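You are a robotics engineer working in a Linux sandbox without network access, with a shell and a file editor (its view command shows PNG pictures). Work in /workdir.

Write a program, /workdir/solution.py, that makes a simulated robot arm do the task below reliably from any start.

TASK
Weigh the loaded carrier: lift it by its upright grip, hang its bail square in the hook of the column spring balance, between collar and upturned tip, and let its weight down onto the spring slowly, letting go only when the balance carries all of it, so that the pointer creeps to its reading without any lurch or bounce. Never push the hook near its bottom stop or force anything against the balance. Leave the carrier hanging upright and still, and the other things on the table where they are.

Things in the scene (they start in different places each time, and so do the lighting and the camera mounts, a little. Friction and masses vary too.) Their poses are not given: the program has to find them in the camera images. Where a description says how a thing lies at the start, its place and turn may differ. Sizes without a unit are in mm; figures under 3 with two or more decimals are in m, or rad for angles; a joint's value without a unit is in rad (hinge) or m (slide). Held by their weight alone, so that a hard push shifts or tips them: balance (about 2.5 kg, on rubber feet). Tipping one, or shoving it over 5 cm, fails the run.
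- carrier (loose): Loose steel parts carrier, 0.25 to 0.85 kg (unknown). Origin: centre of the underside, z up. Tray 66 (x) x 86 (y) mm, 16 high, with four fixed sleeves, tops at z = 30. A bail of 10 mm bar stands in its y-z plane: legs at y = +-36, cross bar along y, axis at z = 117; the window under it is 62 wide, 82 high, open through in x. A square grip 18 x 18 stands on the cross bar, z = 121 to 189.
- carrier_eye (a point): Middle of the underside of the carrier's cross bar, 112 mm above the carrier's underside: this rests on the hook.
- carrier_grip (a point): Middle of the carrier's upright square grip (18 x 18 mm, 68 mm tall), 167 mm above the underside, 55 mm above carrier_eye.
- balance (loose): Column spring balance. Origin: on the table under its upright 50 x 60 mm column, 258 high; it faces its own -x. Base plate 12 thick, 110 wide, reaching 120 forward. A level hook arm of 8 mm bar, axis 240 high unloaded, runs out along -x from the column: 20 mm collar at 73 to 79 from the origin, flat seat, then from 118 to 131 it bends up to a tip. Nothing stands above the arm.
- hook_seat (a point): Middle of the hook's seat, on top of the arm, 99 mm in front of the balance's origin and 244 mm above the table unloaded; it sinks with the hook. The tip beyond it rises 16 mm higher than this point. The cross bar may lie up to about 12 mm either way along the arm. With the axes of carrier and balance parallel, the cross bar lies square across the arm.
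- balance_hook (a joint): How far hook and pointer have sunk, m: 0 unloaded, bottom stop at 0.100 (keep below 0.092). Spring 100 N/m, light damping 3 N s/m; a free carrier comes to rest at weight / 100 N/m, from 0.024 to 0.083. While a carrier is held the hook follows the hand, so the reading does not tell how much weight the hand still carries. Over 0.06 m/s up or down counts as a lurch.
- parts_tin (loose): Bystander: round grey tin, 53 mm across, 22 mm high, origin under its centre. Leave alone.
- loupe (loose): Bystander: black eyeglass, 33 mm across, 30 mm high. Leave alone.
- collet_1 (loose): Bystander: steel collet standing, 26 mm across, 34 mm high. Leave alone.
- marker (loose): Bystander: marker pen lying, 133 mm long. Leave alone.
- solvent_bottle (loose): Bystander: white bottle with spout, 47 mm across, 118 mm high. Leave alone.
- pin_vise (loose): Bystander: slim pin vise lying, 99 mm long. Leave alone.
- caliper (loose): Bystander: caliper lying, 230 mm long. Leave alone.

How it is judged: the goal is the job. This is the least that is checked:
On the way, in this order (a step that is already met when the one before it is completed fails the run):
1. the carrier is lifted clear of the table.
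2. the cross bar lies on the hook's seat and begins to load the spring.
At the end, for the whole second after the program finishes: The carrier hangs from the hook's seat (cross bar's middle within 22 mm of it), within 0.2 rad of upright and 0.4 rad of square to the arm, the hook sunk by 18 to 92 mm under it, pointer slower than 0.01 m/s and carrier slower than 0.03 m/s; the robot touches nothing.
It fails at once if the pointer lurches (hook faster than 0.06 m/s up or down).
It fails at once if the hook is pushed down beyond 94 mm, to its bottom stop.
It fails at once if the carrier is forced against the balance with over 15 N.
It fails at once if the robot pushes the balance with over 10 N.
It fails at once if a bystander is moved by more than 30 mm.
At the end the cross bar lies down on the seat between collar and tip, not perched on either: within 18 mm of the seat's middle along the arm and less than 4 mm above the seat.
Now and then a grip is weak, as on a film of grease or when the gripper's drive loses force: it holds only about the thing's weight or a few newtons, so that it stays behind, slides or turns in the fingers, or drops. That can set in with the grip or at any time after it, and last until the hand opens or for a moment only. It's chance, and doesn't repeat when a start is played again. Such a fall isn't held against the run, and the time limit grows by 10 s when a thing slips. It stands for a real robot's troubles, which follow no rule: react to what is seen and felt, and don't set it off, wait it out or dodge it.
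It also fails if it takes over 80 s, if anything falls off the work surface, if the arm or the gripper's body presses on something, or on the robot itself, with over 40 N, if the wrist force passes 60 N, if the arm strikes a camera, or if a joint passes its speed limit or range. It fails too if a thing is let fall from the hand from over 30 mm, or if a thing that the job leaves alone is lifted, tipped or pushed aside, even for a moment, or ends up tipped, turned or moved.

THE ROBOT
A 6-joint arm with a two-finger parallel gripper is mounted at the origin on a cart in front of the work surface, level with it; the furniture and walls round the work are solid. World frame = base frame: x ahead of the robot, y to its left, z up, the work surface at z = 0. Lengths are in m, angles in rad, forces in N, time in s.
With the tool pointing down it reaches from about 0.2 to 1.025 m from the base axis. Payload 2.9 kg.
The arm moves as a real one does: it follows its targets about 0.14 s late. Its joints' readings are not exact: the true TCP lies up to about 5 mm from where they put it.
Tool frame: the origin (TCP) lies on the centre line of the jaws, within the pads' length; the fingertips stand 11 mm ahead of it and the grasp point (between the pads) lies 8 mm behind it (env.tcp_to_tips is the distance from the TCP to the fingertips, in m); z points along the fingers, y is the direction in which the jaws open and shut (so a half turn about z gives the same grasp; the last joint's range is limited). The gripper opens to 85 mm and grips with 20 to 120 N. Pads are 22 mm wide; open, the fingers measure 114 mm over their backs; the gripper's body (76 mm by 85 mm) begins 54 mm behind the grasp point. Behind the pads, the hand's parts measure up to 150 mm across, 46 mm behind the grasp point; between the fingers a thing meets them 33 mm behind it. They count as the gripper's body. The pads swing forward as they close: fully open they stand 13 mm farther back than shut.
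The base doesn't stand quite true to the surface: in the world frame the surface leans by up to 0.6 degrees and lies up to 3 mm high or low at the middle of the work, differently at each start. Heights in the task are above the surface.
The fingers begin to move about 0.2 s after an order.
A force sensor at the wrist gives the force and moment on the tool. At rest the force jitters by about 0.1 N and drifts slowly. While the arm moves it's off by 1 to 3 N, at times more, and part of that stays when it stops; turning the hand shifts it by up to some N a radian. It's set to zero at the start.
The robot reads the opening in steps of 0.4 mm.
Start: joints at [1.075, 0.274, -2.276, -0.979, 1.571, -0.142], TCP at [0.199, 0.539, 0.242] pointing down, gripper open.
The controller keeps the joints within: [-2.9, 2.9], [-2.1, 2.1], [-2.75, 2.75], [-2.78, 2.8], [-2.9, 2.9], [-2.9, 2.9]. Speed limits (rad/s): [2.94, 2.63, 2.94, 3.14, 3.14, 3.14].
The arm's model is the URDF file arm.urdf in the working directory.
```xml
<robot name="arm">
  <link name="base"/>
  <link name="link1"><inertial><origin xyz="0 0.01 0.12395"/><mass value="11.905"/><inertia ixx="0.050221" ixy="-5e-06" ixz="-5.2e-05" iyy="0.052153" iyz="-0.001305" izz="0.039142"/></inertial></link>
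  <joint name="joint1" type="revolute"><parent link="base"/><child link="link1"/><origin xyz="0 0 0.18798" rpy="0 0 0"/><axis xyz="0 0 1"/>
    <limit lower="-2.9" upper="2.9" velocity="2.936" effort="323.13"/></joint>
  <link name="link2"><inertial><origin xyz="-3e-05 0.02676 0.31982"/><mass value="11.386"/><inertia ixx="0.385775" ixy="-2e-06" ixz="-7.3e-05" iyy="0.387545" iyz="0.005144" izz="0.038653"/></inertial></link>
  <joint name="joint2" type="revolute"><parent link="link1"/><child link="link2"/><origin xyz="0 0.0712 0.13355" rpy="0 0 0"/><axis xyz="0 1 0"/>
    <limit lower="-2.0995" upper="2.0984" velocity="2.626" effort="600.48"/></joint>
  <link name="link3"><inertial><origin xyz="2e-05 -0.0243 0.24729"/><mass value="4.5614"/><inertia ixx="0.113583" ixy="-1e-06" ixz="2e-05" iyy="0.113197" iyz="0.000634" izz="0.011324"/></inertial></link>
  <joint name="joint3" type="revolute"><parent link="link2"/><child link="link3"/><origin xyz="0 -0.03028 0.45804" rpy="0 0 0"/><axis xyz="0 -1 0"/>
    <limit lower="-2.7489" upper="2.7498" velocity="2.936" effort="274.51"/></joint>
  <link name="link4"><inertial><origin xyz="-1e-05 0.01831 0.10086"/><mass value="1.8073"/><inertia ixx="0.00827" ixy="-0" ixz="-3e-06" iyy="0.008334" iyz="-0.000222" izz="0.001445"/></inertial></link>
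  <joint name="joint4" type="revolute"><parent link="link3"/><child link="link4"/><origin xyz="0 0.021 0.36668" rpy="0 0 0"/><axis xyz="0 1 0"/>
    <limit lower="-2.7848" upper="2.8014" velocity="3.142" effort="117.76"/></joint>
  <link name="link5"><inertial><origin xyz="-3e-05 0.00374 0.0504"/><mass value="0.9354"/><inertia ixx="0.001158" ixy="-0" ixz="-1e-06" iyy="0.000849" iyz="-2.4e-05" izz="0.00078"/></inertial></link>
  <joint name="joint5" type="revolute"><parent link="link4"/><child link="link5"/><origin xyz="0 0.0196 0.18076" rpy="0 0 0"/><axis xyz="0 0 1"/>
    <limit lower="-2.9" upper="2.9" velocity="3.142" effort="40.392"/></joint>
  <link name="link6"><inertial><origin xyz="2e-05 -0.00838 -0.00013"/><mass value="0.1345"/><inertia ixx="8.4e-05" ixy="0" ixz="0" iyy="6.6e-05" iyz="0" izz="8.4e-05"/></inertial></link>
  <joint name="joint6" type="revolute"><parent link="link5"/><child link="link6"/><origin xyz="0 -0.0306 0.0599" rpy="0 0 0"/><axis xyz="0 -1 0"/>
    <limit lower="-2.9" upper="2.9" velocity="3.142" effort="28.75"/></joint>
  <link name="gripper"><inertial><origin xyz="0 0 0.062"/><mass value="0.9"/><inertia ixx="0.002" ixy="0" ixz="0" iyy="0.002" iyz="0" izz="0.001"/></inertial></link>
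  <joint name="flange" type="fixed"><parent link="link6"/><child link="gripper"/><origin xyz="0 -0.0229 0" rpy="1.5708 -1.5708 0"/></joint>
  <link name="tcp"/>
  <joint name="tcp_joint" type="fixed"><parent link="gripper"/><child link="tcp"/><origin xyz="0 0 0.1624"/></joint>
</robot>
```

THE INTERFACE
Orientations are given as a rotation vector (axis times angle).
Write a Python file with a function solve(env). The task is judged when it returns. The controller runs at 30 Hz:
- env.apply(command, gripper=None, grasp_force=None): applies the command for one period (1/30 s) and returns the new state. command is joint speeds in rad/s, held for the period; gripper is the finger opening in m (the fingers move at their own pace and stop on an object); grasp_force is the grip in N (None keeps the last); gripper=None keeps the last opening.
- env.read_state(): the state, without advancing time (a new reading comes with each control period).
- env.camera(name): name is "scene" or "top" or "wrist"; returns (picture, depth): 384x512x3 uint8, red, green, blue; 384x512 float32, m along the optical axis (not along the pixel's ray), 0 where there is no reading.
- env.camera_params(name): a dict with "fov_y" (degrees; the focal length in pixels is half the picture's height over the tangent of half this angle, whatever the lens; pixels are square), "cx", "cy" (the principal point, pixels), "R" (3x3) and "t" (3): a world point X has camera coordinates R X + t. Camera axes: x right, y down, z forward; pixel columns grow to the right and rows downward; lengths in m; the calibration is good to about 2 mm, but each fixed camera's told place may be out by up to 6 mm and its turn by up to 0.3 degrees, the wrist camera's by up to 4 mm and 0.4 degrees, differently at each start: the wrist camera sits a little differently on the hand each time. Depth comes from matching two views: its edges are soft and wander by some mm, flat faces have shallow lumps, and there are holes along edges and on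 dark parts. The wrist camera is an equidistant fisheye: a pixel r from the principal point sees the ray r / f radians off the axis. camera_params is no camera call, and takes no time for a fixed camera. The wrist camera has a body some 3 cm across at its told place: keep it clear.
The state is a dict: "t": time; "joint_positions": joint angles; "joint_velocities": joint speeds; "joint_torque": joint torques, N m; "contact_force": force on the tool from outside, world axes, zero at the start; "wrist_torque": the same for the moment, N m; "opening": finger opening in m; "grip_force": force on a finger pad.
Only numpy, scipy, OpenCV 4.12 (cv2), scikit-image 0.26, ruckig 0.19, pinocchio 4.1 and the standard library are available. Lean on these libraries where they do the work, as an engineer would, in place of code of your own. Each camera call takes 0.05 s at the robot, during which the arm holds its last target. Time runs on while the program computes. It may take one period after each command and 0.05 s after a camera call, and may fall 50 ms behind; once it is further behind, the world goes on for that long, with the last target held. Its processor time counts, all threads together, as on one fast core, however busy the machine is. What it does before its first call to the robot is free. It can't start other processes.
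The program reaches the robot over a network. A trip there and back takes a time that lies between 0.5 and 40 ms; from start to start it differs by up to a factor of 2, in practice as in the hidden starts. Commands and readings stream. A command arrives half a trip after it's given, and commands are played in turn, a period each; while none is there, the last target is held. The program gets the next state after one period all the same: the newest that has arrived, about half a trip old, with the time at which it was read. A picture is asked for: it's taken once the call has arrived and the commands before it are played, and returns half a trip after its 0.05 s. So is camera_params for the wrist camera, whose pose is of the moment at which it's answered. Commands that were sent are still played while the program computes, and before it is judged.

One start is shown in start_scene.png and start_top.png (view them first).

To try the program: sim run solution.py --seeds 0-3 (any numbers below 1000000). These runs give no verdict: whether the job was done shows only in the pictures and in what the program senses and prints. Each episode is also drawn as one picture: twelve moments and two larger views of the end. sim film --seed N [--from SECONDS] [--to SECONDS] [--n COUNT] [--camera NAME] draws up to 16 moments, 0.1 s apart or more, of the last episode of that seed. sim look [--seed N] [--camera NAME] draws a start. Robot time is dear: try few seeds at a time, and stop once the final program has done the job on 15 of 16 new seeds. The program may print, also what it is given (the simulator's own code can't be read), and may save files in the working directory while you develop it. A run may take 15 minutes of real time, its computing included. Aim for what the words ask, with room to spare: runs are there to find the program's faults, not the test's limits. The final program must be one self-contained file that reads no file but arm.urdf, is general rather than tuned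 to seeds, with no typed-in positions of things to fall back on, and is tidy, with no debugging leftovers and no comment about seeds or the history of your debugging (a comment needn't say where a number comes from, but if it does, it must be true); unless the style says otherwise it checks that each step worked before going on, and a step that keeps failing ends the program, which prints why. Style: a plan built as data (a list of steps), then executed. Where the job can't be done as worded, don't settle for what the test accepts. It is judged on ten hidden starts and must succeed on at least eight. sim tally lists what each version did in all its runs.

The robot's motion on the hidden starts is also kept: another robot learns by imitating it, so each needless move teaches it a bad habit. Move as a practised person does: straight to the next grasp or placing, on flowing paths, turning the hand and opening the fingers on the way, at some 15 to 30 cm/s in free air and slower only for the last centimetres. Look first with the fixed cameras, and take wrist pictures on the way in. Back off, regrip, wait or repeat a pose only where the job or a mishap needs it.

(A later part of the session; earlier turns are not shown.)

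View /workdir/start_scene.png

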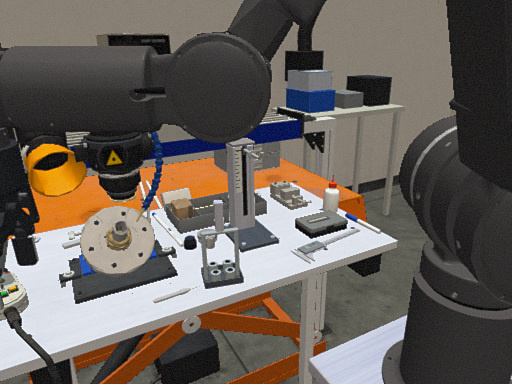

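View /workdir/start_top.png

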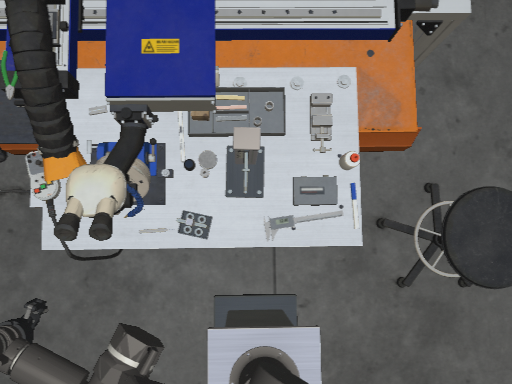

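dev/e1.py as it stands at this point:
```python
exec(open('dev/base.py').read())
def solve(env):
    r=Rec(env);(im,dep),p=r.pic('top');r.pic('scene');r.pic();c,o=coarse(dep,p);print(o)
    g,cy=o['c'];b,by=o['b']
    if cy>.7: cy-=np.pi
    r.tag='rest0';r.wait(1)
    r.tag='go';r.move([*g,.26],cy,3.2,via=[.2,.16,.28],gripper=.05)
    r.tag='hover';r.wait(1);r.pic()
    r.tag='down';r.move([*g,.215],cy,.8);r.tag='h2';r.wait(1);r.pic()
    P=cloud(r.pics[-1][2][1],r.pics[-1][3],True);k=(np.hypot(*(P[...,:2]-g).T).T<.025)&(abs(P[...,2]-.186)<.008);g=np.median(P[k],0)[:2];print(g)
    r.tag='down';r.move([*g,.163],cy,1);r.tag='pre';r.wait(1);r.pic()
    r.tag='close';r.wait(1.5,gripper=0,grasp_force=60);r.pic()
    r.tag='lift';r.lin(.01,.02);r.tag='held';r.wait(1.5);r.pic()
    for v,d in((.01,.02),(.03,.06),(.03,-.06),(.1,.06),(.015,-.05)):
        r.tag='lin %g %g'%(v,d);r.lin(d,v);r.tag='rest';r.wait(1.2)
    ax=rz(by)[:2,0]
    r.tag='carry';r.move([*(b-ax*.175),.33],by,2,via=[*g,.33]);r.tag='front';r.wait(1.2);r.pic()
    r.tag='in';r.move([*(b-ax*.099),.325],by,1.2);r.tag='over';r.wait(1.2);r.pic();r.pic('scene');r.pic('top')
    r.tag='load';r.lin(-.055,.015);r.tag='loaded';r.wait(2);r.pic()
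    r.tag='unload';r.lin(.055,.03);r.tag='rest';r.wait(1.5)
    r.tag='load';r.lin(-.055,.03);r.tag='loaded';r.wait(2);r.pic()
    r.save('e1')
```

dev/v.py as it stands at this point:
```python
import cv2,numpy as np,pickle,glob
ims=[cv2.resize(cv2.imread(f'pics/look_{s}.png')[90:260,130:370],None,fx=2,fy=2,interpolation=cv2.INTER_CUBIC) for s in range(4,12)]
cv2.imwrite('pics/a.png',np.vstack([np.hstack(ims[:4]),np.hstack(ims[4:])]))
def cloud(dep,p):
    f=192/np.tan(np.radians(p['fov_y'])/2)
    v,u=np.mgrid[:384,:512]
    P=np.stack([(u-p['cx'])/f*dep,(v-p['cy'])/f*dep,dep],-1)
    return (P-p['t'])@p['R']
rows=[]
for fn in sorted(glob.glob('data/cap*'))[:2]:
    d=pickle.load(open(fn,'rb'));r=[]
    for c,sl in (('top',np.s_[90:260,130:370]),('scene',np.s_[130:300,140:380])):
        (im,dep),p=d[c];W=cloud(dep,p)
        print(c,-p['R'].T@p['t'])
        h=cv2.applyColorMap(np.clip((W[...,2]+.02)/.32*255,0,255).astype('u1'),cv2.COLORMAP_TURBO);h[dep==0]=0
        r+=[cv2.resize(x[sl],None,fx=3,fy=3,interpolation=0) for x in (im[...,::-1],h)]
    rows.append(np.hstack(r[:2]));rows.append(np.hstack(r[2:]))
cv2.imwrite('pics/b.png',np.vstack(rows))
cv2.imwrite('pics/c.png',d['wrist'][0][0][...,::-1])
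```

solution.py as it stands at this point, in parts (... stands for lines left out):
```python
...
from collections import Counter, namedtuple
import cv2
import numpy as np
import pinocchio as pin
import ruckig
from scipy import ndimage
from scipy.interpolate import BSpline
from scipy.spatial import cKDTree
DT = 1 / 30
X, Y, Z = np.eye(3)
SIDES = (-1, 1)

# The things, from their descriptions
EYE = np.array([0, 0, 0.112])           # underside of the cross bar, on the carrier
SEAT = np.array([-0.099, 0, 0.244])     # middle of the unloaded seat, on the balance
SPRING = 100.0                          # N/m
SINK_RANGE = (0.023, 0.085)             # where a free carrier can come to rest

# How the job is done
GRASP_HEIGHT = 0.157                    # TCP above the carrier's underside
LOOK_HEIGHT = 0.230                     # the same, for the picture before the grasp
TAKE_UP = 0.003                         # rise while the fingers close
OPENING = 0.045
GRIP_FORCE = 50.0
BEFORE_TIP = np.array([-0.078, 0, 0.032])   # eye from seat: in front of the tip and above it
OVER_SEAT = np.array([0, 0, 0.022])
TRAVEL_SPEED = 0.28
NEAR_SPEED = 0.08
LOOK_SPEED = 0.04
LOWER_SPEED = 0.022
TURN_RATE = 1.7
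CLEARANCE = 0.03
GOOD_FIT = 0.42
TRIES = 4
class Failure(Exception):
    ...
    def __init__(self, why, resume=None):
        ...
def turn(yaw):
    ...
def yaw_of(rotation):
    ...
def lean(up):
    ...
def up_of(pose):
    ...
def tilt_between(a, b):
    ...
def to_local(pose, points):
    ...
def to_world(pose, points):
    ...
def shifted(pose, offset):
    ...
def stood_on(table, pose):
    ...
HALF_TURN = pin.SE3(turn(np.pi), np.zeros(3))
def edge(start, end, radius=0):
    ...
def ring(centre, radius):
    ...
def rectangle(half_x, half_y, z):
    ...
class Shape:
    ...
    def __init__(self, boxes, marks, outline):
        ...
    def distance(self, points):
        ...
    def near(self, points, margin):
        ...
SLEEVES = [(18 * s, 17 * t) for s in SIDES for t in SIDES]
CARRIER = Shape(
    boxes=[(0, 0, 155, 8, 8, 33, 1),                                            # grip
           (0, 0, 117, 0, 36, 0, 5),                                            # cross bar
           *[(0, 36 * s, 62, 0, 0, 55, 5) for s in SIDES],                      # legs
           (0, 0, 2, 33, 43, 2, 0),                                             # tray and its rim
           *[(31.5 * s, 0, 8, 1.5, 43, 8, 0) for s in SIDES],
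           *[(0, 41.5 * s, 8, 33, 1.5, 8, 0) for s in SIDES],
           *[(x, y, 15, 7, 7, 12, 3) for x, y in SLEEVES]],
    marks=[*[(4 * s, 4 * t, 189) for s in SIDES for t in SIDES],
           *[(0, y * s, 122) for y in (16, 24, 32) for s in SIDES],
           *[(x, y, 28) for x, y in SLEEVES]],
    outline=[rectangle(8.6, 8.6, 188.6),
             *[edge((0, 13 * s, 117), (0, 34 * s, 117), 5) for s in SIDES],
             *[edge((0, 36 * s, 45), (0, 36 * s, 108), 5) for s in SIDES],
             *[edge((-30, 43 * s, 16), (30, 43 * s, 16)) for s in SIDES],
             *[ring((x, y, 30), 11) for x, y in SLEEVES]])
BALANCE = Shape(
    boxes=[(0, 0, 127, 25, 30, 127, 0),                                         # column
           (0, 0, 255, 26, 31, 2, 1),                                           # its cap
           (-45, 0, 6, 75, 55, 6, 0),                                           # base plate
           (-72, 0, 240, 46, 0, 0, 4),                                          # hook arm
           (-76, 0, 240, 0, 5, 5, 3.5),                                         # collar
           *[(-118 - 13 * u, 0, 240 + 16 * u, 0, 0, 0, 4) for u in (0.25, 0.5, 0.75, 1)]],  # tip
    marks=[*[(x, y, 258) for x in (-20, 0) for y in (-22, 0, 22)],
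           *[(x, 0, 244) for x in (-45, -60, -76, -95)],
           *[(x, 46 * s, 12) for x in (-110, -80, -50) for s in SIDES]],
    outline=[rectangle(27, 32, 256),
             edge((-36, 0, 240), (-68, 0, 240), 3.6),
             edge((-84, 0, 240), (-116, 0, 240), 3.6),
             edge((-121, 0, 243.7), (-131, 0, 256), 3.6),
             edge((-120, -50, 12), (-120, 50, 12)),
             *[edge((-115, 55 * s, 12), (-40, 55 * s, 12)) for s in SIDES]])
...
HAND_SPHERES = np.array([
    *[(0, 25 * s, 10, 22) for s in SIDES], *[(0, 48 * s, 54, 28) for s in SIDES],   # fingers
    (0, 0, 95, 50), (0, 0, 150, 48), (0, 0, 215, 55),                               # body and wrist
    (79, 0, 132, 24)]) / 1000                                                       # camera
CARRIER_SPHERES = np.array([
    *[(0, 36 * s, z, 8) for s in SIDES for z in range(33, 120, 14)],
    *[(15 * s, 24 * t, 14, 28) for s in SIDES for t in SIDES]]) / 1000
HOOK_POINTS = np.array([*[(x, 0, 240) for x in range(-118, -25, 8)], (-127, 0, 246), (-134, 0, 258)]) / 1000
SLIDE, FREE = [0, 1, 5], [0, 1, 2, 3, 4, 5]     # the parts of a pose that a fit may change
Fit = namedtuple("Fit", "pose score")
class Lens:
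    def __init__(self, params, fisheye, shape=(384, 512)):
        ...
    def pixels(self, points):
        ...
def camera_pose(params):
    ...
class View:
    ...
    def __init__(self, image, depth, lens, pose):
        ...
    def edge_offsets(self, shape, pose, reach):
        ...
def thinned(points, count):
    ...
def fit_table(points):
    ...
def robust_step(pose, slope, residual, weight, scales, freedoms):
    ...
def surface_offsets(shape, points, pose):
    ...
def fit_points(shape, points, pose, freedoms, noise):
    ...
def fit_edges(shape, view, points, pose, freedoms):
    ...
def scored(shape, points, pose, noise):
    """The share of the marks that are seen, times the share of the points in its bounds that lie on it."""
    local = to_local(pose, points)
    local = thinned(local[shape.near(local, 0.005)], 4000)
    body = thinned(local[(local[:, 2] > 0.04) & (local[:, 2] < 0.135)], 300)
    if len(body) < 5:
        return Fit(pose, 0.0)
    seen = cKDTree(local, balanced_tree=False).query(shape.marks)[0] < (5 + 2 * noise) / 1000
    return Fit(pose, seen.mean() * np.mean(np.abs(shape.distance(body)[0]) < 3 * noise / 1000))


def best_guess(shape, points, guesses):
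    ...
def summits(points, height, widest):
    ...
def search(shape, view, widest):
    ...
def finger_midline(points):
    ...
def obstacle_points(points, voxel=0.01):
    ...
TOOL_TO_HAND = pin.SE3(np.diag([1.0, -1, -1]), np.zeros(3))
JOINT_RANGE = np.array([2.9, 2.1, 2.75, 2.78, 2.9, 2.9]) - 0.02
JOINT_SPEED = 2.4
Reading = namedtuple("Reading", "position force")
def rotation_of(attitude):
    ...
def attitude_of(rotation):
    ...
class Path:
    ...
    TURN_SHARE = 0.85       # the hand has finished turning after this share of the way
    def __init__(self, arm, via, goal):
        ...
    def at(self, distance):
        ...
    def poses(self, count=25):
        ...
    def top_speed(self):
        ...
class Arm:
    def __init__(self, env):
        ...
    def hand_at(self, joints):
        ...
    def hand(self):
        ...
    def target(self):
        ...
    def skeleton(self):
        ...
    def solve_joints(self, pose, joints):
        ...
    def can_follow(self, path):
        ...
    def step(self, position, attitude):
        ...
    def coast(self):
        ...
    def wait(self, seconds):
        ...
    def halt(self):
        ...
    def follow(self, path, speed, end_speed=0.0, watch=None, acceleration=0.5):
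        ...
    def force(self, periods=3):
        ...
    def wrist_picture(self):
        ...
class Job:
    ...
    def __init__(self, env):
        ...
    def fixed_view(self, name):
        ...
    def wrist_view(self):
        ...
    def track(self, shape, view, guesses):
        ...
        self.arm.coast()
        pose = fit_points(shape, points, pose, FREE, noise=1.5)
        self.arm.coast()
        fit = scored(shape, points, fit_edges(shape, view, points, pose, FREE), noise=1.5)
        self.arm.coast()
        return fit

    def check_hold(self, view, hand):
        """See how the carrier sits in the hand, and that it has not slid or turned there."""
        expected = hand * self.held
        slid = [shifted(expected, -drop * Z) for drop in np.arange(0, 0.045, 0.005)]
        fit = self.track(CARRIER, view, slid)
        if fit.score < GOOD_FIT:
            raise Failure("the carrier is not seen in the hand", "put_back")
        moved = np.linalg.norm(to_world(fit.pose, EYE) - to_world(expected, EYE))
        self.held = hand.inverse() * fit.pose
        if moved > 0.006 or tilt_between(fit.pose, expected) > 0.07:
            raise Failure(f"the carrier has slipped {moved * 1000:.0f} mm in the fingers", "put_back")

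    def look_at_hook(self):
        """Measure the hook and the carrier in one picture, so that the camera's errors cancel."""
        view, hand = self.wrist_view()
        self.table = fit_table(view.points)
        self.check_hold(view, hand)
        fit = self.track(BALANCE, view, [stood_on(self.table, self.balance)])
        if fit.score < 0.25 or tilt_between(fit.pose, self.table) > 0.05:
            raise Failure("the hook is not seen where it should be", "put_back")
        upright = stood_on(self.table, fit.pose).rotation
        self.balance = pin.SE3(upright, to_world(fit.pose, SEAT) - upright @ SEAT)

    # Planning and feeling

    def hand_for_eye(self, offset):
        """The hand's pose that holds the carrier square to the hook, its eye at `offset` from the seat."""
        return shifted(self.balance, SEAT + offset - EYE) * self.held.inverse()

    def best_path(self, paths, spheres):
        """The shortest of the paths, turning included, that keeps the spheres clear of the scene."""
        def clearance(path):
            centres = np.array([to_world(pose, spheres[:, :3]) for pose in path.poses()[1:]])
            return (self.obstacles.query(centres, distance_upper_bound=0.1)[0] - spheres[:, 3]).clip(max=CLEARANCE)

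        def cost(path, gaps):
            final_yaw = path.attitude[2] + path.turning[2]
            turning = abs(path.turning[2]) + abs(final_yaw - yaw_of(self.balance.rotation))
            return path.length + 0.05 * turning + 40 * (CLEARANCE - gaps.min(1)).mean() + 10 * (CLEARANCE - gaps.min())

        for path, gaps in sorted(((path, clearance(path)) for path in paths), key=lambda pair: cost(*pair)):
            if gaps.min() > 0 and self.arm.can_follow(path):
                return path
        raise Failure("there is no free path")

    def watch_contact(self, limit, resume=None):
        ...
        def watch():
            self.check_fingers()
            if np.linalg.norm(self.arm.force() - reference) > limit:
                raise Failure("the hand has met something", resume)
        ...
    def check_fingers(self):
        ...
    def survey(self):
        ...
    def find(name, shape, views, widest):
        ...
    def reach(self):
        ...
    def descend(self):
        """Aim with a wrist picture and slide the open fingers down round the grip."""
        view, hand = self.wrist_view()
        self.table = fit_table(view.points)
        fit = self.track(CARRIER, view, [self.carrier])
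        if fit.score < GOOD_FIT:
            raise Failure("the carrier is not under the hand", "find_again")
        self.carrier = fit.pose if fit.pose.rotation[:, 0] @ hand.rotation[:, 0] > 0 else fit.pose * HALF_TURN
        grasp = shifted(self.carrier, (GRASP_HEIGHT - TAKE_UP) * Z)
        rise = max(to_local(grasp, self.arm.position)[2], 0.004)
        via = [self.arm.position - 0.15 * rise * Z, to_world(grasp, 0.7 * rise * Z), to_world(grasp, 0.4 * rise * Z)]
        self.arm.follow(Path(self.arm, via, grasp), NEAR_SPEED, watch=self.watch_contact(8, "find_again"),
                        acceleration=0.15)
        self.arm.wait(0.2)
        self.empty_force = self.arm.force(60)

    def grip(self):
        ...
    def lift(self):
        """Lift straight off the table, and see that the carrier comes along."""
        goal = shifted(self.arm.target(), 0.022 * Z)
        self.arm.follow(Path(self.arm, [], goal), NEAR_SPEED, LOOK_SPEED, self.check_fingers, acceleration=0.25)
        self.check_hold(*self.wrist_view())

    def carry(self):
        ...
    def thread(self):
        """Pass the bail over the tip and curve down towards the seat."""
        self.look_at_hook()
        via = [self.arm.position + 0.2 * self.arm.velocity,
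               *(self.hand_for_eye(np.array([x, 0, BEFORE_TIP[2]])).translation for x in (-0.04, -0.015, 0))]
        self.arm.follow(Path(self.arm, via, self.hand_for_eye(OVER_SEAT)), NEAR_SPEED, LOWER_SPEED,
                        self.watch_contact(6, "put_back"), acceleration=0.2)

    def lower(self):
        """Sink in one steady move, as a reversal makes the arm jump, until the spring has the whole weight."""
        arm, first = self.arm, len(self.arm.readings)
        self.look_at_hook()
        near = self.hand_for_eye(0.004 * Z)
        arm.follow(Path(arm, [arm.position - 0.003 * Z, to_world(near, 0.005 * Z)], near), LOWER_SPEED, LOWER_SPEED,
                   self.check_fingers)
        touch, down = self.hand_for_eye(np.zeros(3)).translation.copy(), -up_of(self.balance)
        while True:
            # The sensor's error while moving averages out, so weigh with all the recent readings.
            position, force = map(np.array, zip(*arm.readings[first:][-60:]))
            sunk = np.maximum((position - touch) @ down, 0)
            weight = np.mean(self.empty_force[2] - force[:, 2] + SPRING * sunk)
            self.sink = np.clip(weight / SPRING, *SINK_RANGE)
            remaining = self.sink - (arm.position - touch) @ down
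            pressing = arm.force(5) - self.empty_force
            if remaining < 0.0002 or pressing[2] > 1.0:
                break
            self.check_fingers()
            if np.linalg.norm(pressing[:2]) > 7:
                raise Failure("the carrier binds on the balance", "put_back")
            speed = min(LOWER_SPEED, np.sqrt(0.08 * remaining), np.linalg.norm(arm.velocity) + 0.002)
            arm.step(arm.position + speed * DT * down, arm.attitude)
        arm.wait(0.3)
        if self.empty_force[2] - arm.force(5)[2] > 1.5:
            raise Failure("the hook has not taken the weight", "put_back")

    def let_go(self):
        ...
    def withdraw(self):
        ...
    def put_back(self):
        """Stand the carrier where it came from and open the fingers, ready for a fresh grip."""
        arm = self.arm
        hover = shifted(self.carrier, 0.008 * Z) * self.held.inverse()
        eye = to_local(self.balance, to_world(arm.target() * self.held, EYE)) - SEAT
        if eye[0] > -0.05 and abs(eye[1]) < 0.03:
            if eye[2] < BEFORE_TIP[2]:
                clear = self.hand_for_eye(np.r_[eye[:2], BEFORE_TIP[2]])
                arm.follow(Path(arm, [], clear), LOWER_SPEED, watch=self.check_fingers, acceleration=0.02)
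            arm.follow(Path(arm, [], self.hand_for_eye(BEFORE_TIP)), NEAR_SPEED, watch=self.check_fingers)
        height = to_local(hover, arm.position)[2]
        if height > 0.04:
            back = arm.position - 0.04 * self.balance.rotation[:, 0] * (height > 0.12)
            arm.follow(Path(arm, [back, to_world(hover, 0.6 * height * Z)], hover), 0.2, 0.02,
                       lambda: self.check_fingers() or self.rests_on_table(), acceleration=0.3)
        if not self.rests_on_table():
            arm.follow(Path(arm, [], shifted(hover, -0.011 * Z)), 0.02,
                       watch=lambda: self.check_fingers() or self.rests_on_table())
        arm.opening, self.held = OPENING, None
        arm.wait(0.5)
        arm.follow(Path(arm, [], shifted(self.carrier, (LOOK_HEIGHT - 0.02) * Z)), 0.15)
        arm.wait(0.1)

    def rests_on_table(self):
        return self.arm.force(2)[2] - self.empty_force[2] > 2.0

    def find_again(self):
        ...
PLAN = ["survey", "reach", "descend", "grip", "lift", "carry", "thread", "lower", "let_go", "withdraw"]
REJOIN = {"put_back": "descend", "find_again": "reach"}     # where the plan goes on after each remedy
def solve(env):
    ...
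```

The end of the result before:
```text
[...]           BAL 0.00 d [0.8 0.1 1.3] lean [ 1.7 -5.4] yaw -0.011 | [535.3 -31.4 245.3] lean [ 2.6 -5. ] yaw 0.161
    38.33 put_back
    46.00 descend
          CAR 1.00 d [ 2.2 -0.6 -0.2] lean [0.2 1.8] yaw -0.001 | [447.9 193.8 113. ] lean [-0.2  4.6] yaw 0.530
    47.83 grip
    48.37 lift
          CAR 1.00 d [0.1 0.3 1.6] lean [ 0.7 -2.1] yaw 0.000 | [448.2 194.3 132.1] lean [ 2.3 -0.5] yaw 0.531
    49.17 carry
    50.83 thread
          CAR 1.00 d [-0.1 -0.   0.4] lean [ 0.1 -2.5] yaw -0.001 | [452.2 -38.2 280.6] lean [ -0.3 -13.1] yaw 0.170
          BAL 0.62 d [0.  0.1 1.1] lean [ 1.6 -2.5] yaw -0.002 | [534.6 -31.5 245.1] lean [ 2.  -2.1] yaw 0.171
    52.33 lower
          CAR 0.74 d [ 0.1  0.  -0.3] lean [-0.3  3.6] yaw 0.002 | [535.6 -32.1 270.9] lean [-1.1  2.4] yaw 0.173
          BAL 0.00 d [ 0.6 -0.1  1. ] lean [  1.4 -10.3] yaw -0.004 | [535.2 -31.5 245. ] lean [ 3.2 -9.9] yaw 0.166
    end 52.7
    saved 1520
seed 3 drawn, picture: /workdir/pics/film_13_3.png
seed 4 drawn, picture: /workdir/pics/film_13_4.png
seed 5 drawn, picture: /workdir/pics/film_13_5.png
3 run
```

```bash
cd /workdir; cat > dev/pl.py <<'E'
exec(open('dev/base.py').read());exec(open('dev/plot.py').read())
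import sys
O=[]
for a in sys.argv[1:]:
    n,t0,t1=a.split(':');log=pickle.load(open('data/r_%s.pkl'%n,'rb'))[0];log=[l for l in log if float(t0)<l[1]['t']<float(t1)]
    m=[(i,log[i][0]+' %.1f'%log[i][1]['t']) for i in range(len(log)) if i==0 or log[i][0]!=log[i-1][0]]
    g=lambda k:np.array([l[1].get(k,0) for l in log])
    V=np.array([(pin.computeFrameJacobian(M,D,l[1]['joint_positions'],TCP,pin.LOCAL_WORLD_ALIGNED)@l[1]['joint_velocities'])[:3] for l in log])
    O.append(plot(g('t'),[g('contact_force').clip(-10,12),np.c_[V,np.linalg.norm(V,axis=1)],np.c_[g('grip_force'),g('opening')*1000]],['F max %.0f'%np.abs(g('contact_force')).max(),'v','grip'],m,H=230))
cv2.imwrite('pics/a.png',np.vstack(O))
E
python3 dev/pl.py 1522:0:21 1520:0:21
```

View /workdir/pics/a.png

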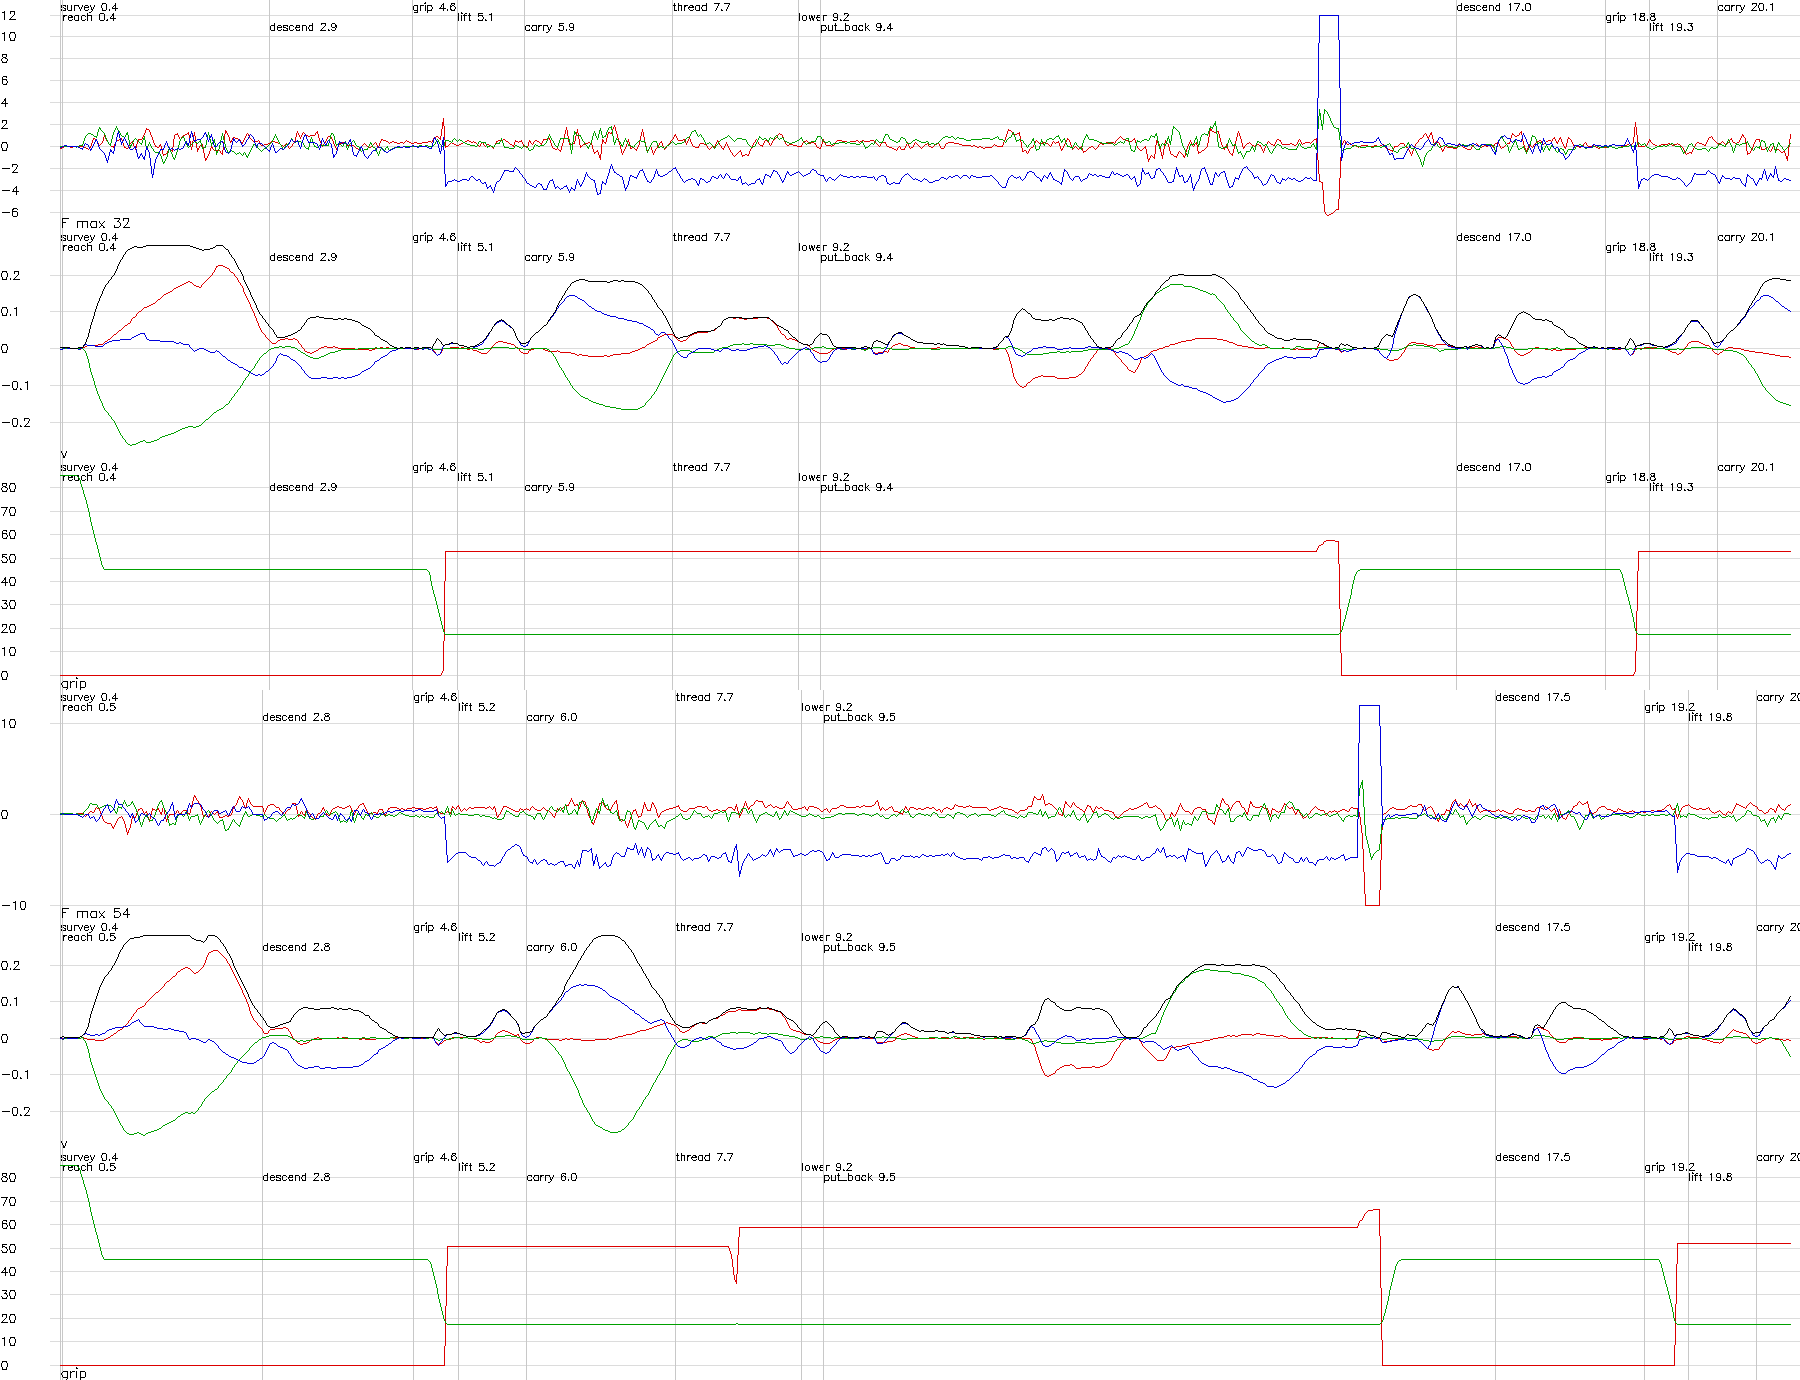

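```bash
cd /workdir; cat > dev/ed.py <<'E'
def edit(*pairs):
    s=open('solution.py').read()
    for a,b in zip(pairs[::2],pairs[1::2]):
        assert s.count(a)==1,(s.count(a),a)
        s=s.replace(a,b)
    open('solution.py','w').write(s)
E
python3 - <<'E'
exec(open('dev/ed.py').read())
edit('''    body = thinned(local[(local[:, 2] > 0.04) & (local[:, 2] < 0.135)], 300)
    if len(body) < 5:
        return Fit(pose, 0.0)
    seen = cKDTree(local, balanced_tree=False).query(shape.marks)[0] < (5 + 2 * noise) / 1000
    return Fit(pose, seen.mean() * np.mean(np.abs(shape.distance(body)[0]) < 3 * noise / 1000))
''','''    seen = cKDTree(local, balanced_tree=False).query(shape.marks)[0] < (5 + 2 * noise) / 1000
    body = thinned(local[(local[:, 2] > 0.04) & (local[:, 2] < 0.135)], 300)    # over clutter, under fingers
    strays = np.abs(shape.distance(body)[0]) > 3 * noise / 1000
    return Fit(pose, seen.mean() * (1 - strays.sum() / (len(body) + 10)))
''',
'''    def check_hold(self, view, hand):
        """See how the carrier sits in the hand, and that it has not slid or turned there."""
        expected = hand * self.held
        slid = [shifted(expected, -drop * Z) for drop in np.arange(0, 0.045, 0.005)]
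        fit = self.track(CARRIER, view, slid)
        if fit.score < GOOD_FIT:
            raise Failure("the carrier is not seen in the hand", "put_back")
        moved = np.linalg.norm(to_world(fit.pose, EYE) - to_world(expected, EYE))
        self.held = hand.inverse() * fit.pose
        if moved > 0.006 or tilt_between(fit.pose, expected) > 0.07:
            raise Failure(f"the carrier has slipped {moved * 1000:.0f} mm in the fingers", "put_back")

    def look_at_hook(self):
        """Measure the hook and the carrier in one picture, so that the camera's errors cancel."""
        view, hand = self.wrist_view()
        self.table = fit_table(view.points)
        self.check_hold(view, hand)
''','''    def check_hold(self, view, hand, slide_limit):
        """See how the carrier sits in the hand, and that it has not slid too far or turned there."""
        fit = self.track(CARRIER, view, [shifted(hand * self.held, -drop * Z) for drop in np.arange(0, 0.045, 0.005)])
        self.check_fingers()
        if fit.score < GOOD_FIT:
            raise Failure("the carrier is not seen in the hand", "put_back")
        self.held = hand.inverse() * fit.pose
        slid = -self.held.translation[2] - GRASP_HEIGHT
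        if slid > slide_limit or tilt_between(fit.pose, hand) > 0.2:
            raise Failure(f"the carrier has slipped {slid * 1000:.0f} mm in the fingers", "put_back")

    def look_at_hook(self, slide_limit):
        """Measure the hook and the carrier in one picture, so that the camera's errors cancel."""
        view, hand = self.wrist_view()
        self.table = fit_table(view.points)
        self.check_hold(view, hand, slide_limit)
        eye = self.eye_from_seat(hand)
        if eye[0] > -0.02 and eye[2] < 0:
            return      # the carrier has slid onto the hook, which no longer has its unloaded shape
''',
'''    def best_path(''','''    def eye_from_seat(self, hand):
        return to_local(self.balance, to_world(hand * self.held, EYE)) - SEAT

    def best_path(''',
'''        self.table = fit_table(view.points)
        fit = self.track(CARRIER, view, [self.carrier])''','''        self.table = fit_table(view.points)
        self.balance = stood_on(self.table, self.balance)
        fit = self.track(CARRIER, view, [self.carrier])''',
"self.check_hold(*self.wrist_view())","self.check_hold(*self.wrist_view(), slide_limit=0.005)",
'''        self.look_at_hook()
        via = [self.arm.position + 0.2 * self.arm.velocity,
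               *(self.hand_for_eye(np.array([x, 0, BEFORE_TIP[2]])).translation for x in (-0.04, -0.015, 0))]
''','''        self.look_at_hook(slide_limit=0.02)
        via = [self.arm.position + 0.1 * self.arm.velocity,
               *(self.hand_for_eye(np.array([x, 0, BEFORE_TIP[2]])).translation for x in (-0.052, -0.035, -0.015, 0))]
''',
'''        self.look_at_hook()
        near = self.hand_for_eye(0.004 * Z)
        arm.follow(Path(arm, [arm.position - 0.003 * Z, to_world(near, 0.005 * Z)], near), LOWER_SPEED, LOWER_SPEED,
                   self.check_fingers)
''','''        self.look_at_hook(slide_limit=np.inf)
        gap = self.eye_from_seat(arm.target())[2] - 0.002
        if gap > 0.005:
            near = self.hand_for_eye(0.002 * Z)
            arm.follow(Path(arm, [arm.position - 0.25 * gap * Z, to_world(near, 0.4 * gap * Z)], near),
                       LOWER_SPEED, LOWER_SPEED, self.check_fingers)
''',
'''            # The sensor's error while moving averages out, so weigh with all the recent readings.
''','''            # The sensor's error while moving averages out, so weigh with two seconds of readings,
            # unless the latest ones show that a slip has loaded the spring sooner.
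''',
'''            weight = np.mean(self.empty_force[2] - force[:, 2] + SPRING * sunk)
            self.sink = np.clip(weight / SPRING, *SINK_RANGE)
''','''            weights = self.empty_force[2] - force[:, 2] + SPRING * sunk
            self.sink = min(min(weights.mean(), weights[-10:].mean() + 0.45) / SPRING, DEEPEST_SINK)
''',
"SINK_RANGE = (0.023, 0.085)             # where a free carrier can come to rest","DEEPEST_SINK = 0.085                    # just beyond where the heaviest carrier comes to rest",
'''        hover = shifted(self.carrier, 0.008 * Z) * self.held.inverse()
        eye = to_local(self.balance, to_world(arm.target() * self.held, EYE)) - SEAT
''','''        hover = shifted(self.carrier, 0.004 * Z) * self.held.inverse()
        eye = self.eye_from_seat(arm.target())
''',
'''        if height > 0.04:
            back = arm.position - 0.04 * self.balance.rotation[:, 0] * (height > 0.12)
            arm.follow(Path(arm, [back, to_world(hover, 0.6 * height * Z)], hover), 0.2, 0.02,
                       lambda: self.check_fingers() or self.rests_on_table(), acceleration=0.3)
        if not self.rests_on_table():
            arm.follow(Path(arm, [], shifted(hover, -0.011 * Z)), 0.02,
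                       watch=lambda: self.check_fingers() or self.rests_on_table())
''','''        if height > 0:
            back = arm.position - 0.04 * self.balance.rotation[:, 0] * (height > 0.12)
            arm.follow(Path(arm, [back, to_world(hover, 0.6 * height * Z)], hover), 0.2,
                       watch=self.rests_on_table, acceleration=0.3)
            arm.wait(0.15)
        if height > -0.003 and not self.rests_on_table():
            arm.follow(Path(arm, [], shifted(hover, -0.007 * Z)), 0.005, watch=self.rests_on_table)
''',
'''        return self.arm.force(2)[2] - self.empty_force[2] > 2.0''','''        self.check_fingers()
        return self.arm.force(2)[2] - self.empty_force[2] > 1.0''')
E
sim run dev/wrap.py --seeds 3-6
```

```text
seed 3: ran (19.76 s, 0.4 s of it while the program computed)
  peaks (forces smoothed over 0.04 s; joint_speed as a share of its limit): {'wrist_N': 7.05, 'joint_speed': 0.61}
  printed:
    The carrier hangs on the balance, which reads 6.5 N.
    0.00 survey
    0.36 reach
    2.96 descend
          CAR 1.00 d [ 4.3 -2.6  0.8] lean [-5.2 -8.3] yaw -0.012 | [459.8 100.6 112.6] lean [2.  1.2] yaw 2.415
    4.69 grip
    5.22 lift
          CAR 1.00 d [ 0.1 -0.4  0.8] lean [ 1.3 -1.1] yaw 0.003 | [460.1 100.3 130.7] lean [ 2.4 -4.3] yaw -0.724
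    6.03 carry
    7.39 thread
          CAR 1.00 d [ 0.2 -0.   0.2] lean [-0.1  0.9] yaw -0.002 | [455.6  -5.6 278.3] lean [  3.8 -11.5] yaw 0.112
          BAL 0.62 d [-3.9  5.2  0.9] lean [ 0.1 -4.1] yaw -0.003 | [534.2   3.1 244.9] lean [ 0.6 -4.1] yaw 0.114
    8.82 lower
          CAR 0.78 d [-0.2 -0.  -0.3] lean [-0.1 -1.3] yaw 0.002 | [534.7   2.7 271.5] lean [ 0.2 -1.2] yaw 0.116
          BAL 0.88 d [ 1.2 -0.7  1.5] lean [0.3 9.1] yaw 0.005 | [535.4   2.6 245.5] lean [-0.8  9.1] yaw 0.119
    13.39 let_go
    15.99 withdraw
          CAR 0.74 d [ 0.  -0.   1.2] lean [-3.4  6.1] yaw -0.008 | [536.    2.8 180.4] lean [-3.5  4.3] yaw 0.110
    end 17.4
    HANG mean [  0.4   0.1 -65.   -2.9   3.4  -5.4] amp [0.1 0.1 0.1 0.6 1.7 3.6]
    sink 66.9 residual N -0.03
    saved 1638
seed 4: ran (18.39 s, 0.47 s of it while the program computed)
  peaks (forces smoothed over 0.04 s; joint_speed as a share of its limit): {'wrist_N': 3.36, 'joint_speed': 0.43}
  printed:
    The carrier hangs on the balance, which reads 2.9 N.
    0.00 survey
    0.45 reach
    2.85 descend
          CAR 0.99 d [-6.8 -4.   0.1] lean [6.6 2.6] yaw 0.011 | [464.6 151.1 112.7] lean [5.6 1.1] yaw 1.380
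    4.61 grip
    5.14 lift
          CAR 1.00 d [0.2 0.7 0.1] lean [0.8 6.2] yaw 0.006 | [464.8 151.5 130.6] lean [ 0.3 -1.3] yaw 1.386
    5.94 carry
    7.64 thread
          CAR 1.00 d [0.1 0.  0.4] lean [ 0.  -3.9] yaw -0.002 | [455.4 -19.1 280. ] lean [ -7.6 -12.3] yaw 0.109
          BAL 0.62 d [ 0.1 -5.5  0.7] lean [ 1.7 -4.6] yaw 0.010 | [539.6 -23.3 244.7] lean [ 2.2 -4.4] yaw 0.120
    9.14 lower
          CAR 0.74 d [-0.1 -0.  -0.6] lean [-0.2  2.5] yaw 0.000 | [539.9 -23.7 270.1] lean [-1.3  3.1] yaw 0.122
          BAL 0.88 d [ 0.7 -0.5  1. ] lean [1.5 2.7] yaw -0.010 | [540.3 -23.6 245. ] lean [1.1 2.9] yaw 0.110
    12.03 let_go
    14.67 withdraw
          CAR 0.76 d [-0.3 -0.1 -1.2] lean [ 2.4 -3.5] yaw -0.001 | [540.5 -23.9 215.6] lean [ 2.6 -4.4] yaw 0.109
    end 16.1
    HANG mean [  0.2  -0.1 -29.6   1.9  -1.4   1.3] amp [0.1 0.  0.2 0.6 1.5 1.5]
    sink 28.9 residual N 0.27
    saved 1640
seed 5: ran (19.22 s, 0.42 s of it while the program computed)
  peaks (forces smoothed over 0.04 s; joint_speed as a share of its limit): {'wrist_N': 5.17, 'joint_speed': 0.24}
  printed:
    The carrier hangs on the balance, which reads 4.6 N.
    0.00 survey
    0.43 reach
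    2.73 descend
          CAR 0.98 d [ 0.7  1.  -9.7] lean [-3.  -3.9] yaw -0.016 | [440.9 192.4 113.3] lean [1.2 3.9] yaw -2.607
    4.60 grip
    5.13 lift
          CAR 1.00 d [0.  0.1 1.5] lean [-0.1 -0.4] yaw -0.001 | [441.5 192.8 132.7] lean [ 2.3 -0.5] yaw 0.534
    5.94 carry
    7.61 thread
          CAR 1.00 d [ 0.1 -0.   0.1] lean [0.1 1. ] yaw 0.001 | [451.1 -36.9 280.9] lean [ -1.9 -14. ] yaw 0.169
          BAL 0.62 d [ 0.7 -2.2  1.5] lean [0.9 0.4] yaw 0.000 | [534.8 -31.5 245.5] lean [0.8 0.6] yaw 0.172
    9.11 lower
          CAR 0.76 d [-0.1 -0.  -0.1] lean [0.1 0.6] yaw -0.000 | [535.4 -32.4 271.9] lean [-1.6  0.4] yaw 0.172
          BAL 0.88 d [0.2 0.  1.3] lean [ 1.5 -5.8] yaw -0.010 | [535.  -31.4 245.3] lean [ 2.4 -5.5] yaw 0.162
    12.74 let_go
    15.47 withdraw
          CAR 0.74 d [-0.2 -0.3 -0.6] lean [ 4.2 -0.4] yaw 0.002 | [535.4 -31.4 198.9] lean [ 4.5 -1.2] yaw 0.164
    end 16.9
    HANG mean [  0.5  -0.1 -46.5   4.4   0.8   1.1] amp [0.1 0.1 0.1 2.1 1.  1.4]
    sink 46.6 residual N -0.02
    saved 1642
seed 6: ran (18.13 s, 0.31 s of it while the program computed)
  peaks (forces smoothed over 0.04 s; joint_speed as a share of its limit): {'wrist_N': 3.91, 'joint_speed': 0.33}
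  printed:
    The carrier hangs on the balance, which reads 3.2 N.
    0.00 survey
    0.38 reach
    2.88 descend
          CAR 1.00 d [-2.1  0.2  3.3] lean [0.  5.3] yaw 0.017 | [497.8 159.6 113. ] lean [-1.8 -2. ] yaw -0.380
    4.59 grip
    5.12 lift
          CAR 1.00 d [ 0.  -0.6  1.3] lean [0.6 2.3] yaw 0.001 | [498.2 159.2 132.9] lean [ 0.4 -4.8] yaw -0.378
    5.94 carry
    7.38 thread
          CAR 1.00 d [ 0.1 -0.   0.5] lean [-0.7 -1.1] yaw -0.005 | [436.3  18.7 275.5] lean [ 0.8 -5.7] yaw -0.050
          BAL 0.62 d [-3.5  0.6  1.2] lean [ 0.9 -1.6] yaw 0.000 | [515.5   6.8 245.2] lean [ 0.8 -1.6] yaw -0.048
    8.82 lower
          CAR 0.76 d [-0.1  0.  -0.5] lean [ 0.7 -0.4] yaw 0.005 | [515.9   6.4 271.9] lean [-0.2 -2.1] yaw -0.042
          BAL 0.88 d [-0.2 -0.4  1.1] lean [ 0.7 -7.2] yaw -0.005 | [515.3   6.4 245.1] lean [ 0.4 -7.2] yaw -0.053
    11.69 let_go
    14.32 withdraw
          CAR 0.75 d [ 0.   0.3 -2.1] lean [-2.6  5.2] yaw 0.009 | [515.8   6.7 213.2] lean [-2.4  4.2] yaw -0.044
    end 15.7
    HANG mean [  0.4   0.1 -32.    0.6   3.5   2.7] amp [0.  0.1 0.1 0.7 0.6 2.2]
    sink 30.4 residual N 0.15
    saved 1643
seed 3 drawn, picture: /workdir/pics/film_17_3.png
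seed 4 drawn, picture: /workdir/pics/film_17_4.png
seed 5 drawn, picture: /workdir/pics/film_17_5.png
seed 6 drawn, picture: /workdir/pics/film_17_6.png
4 run
```

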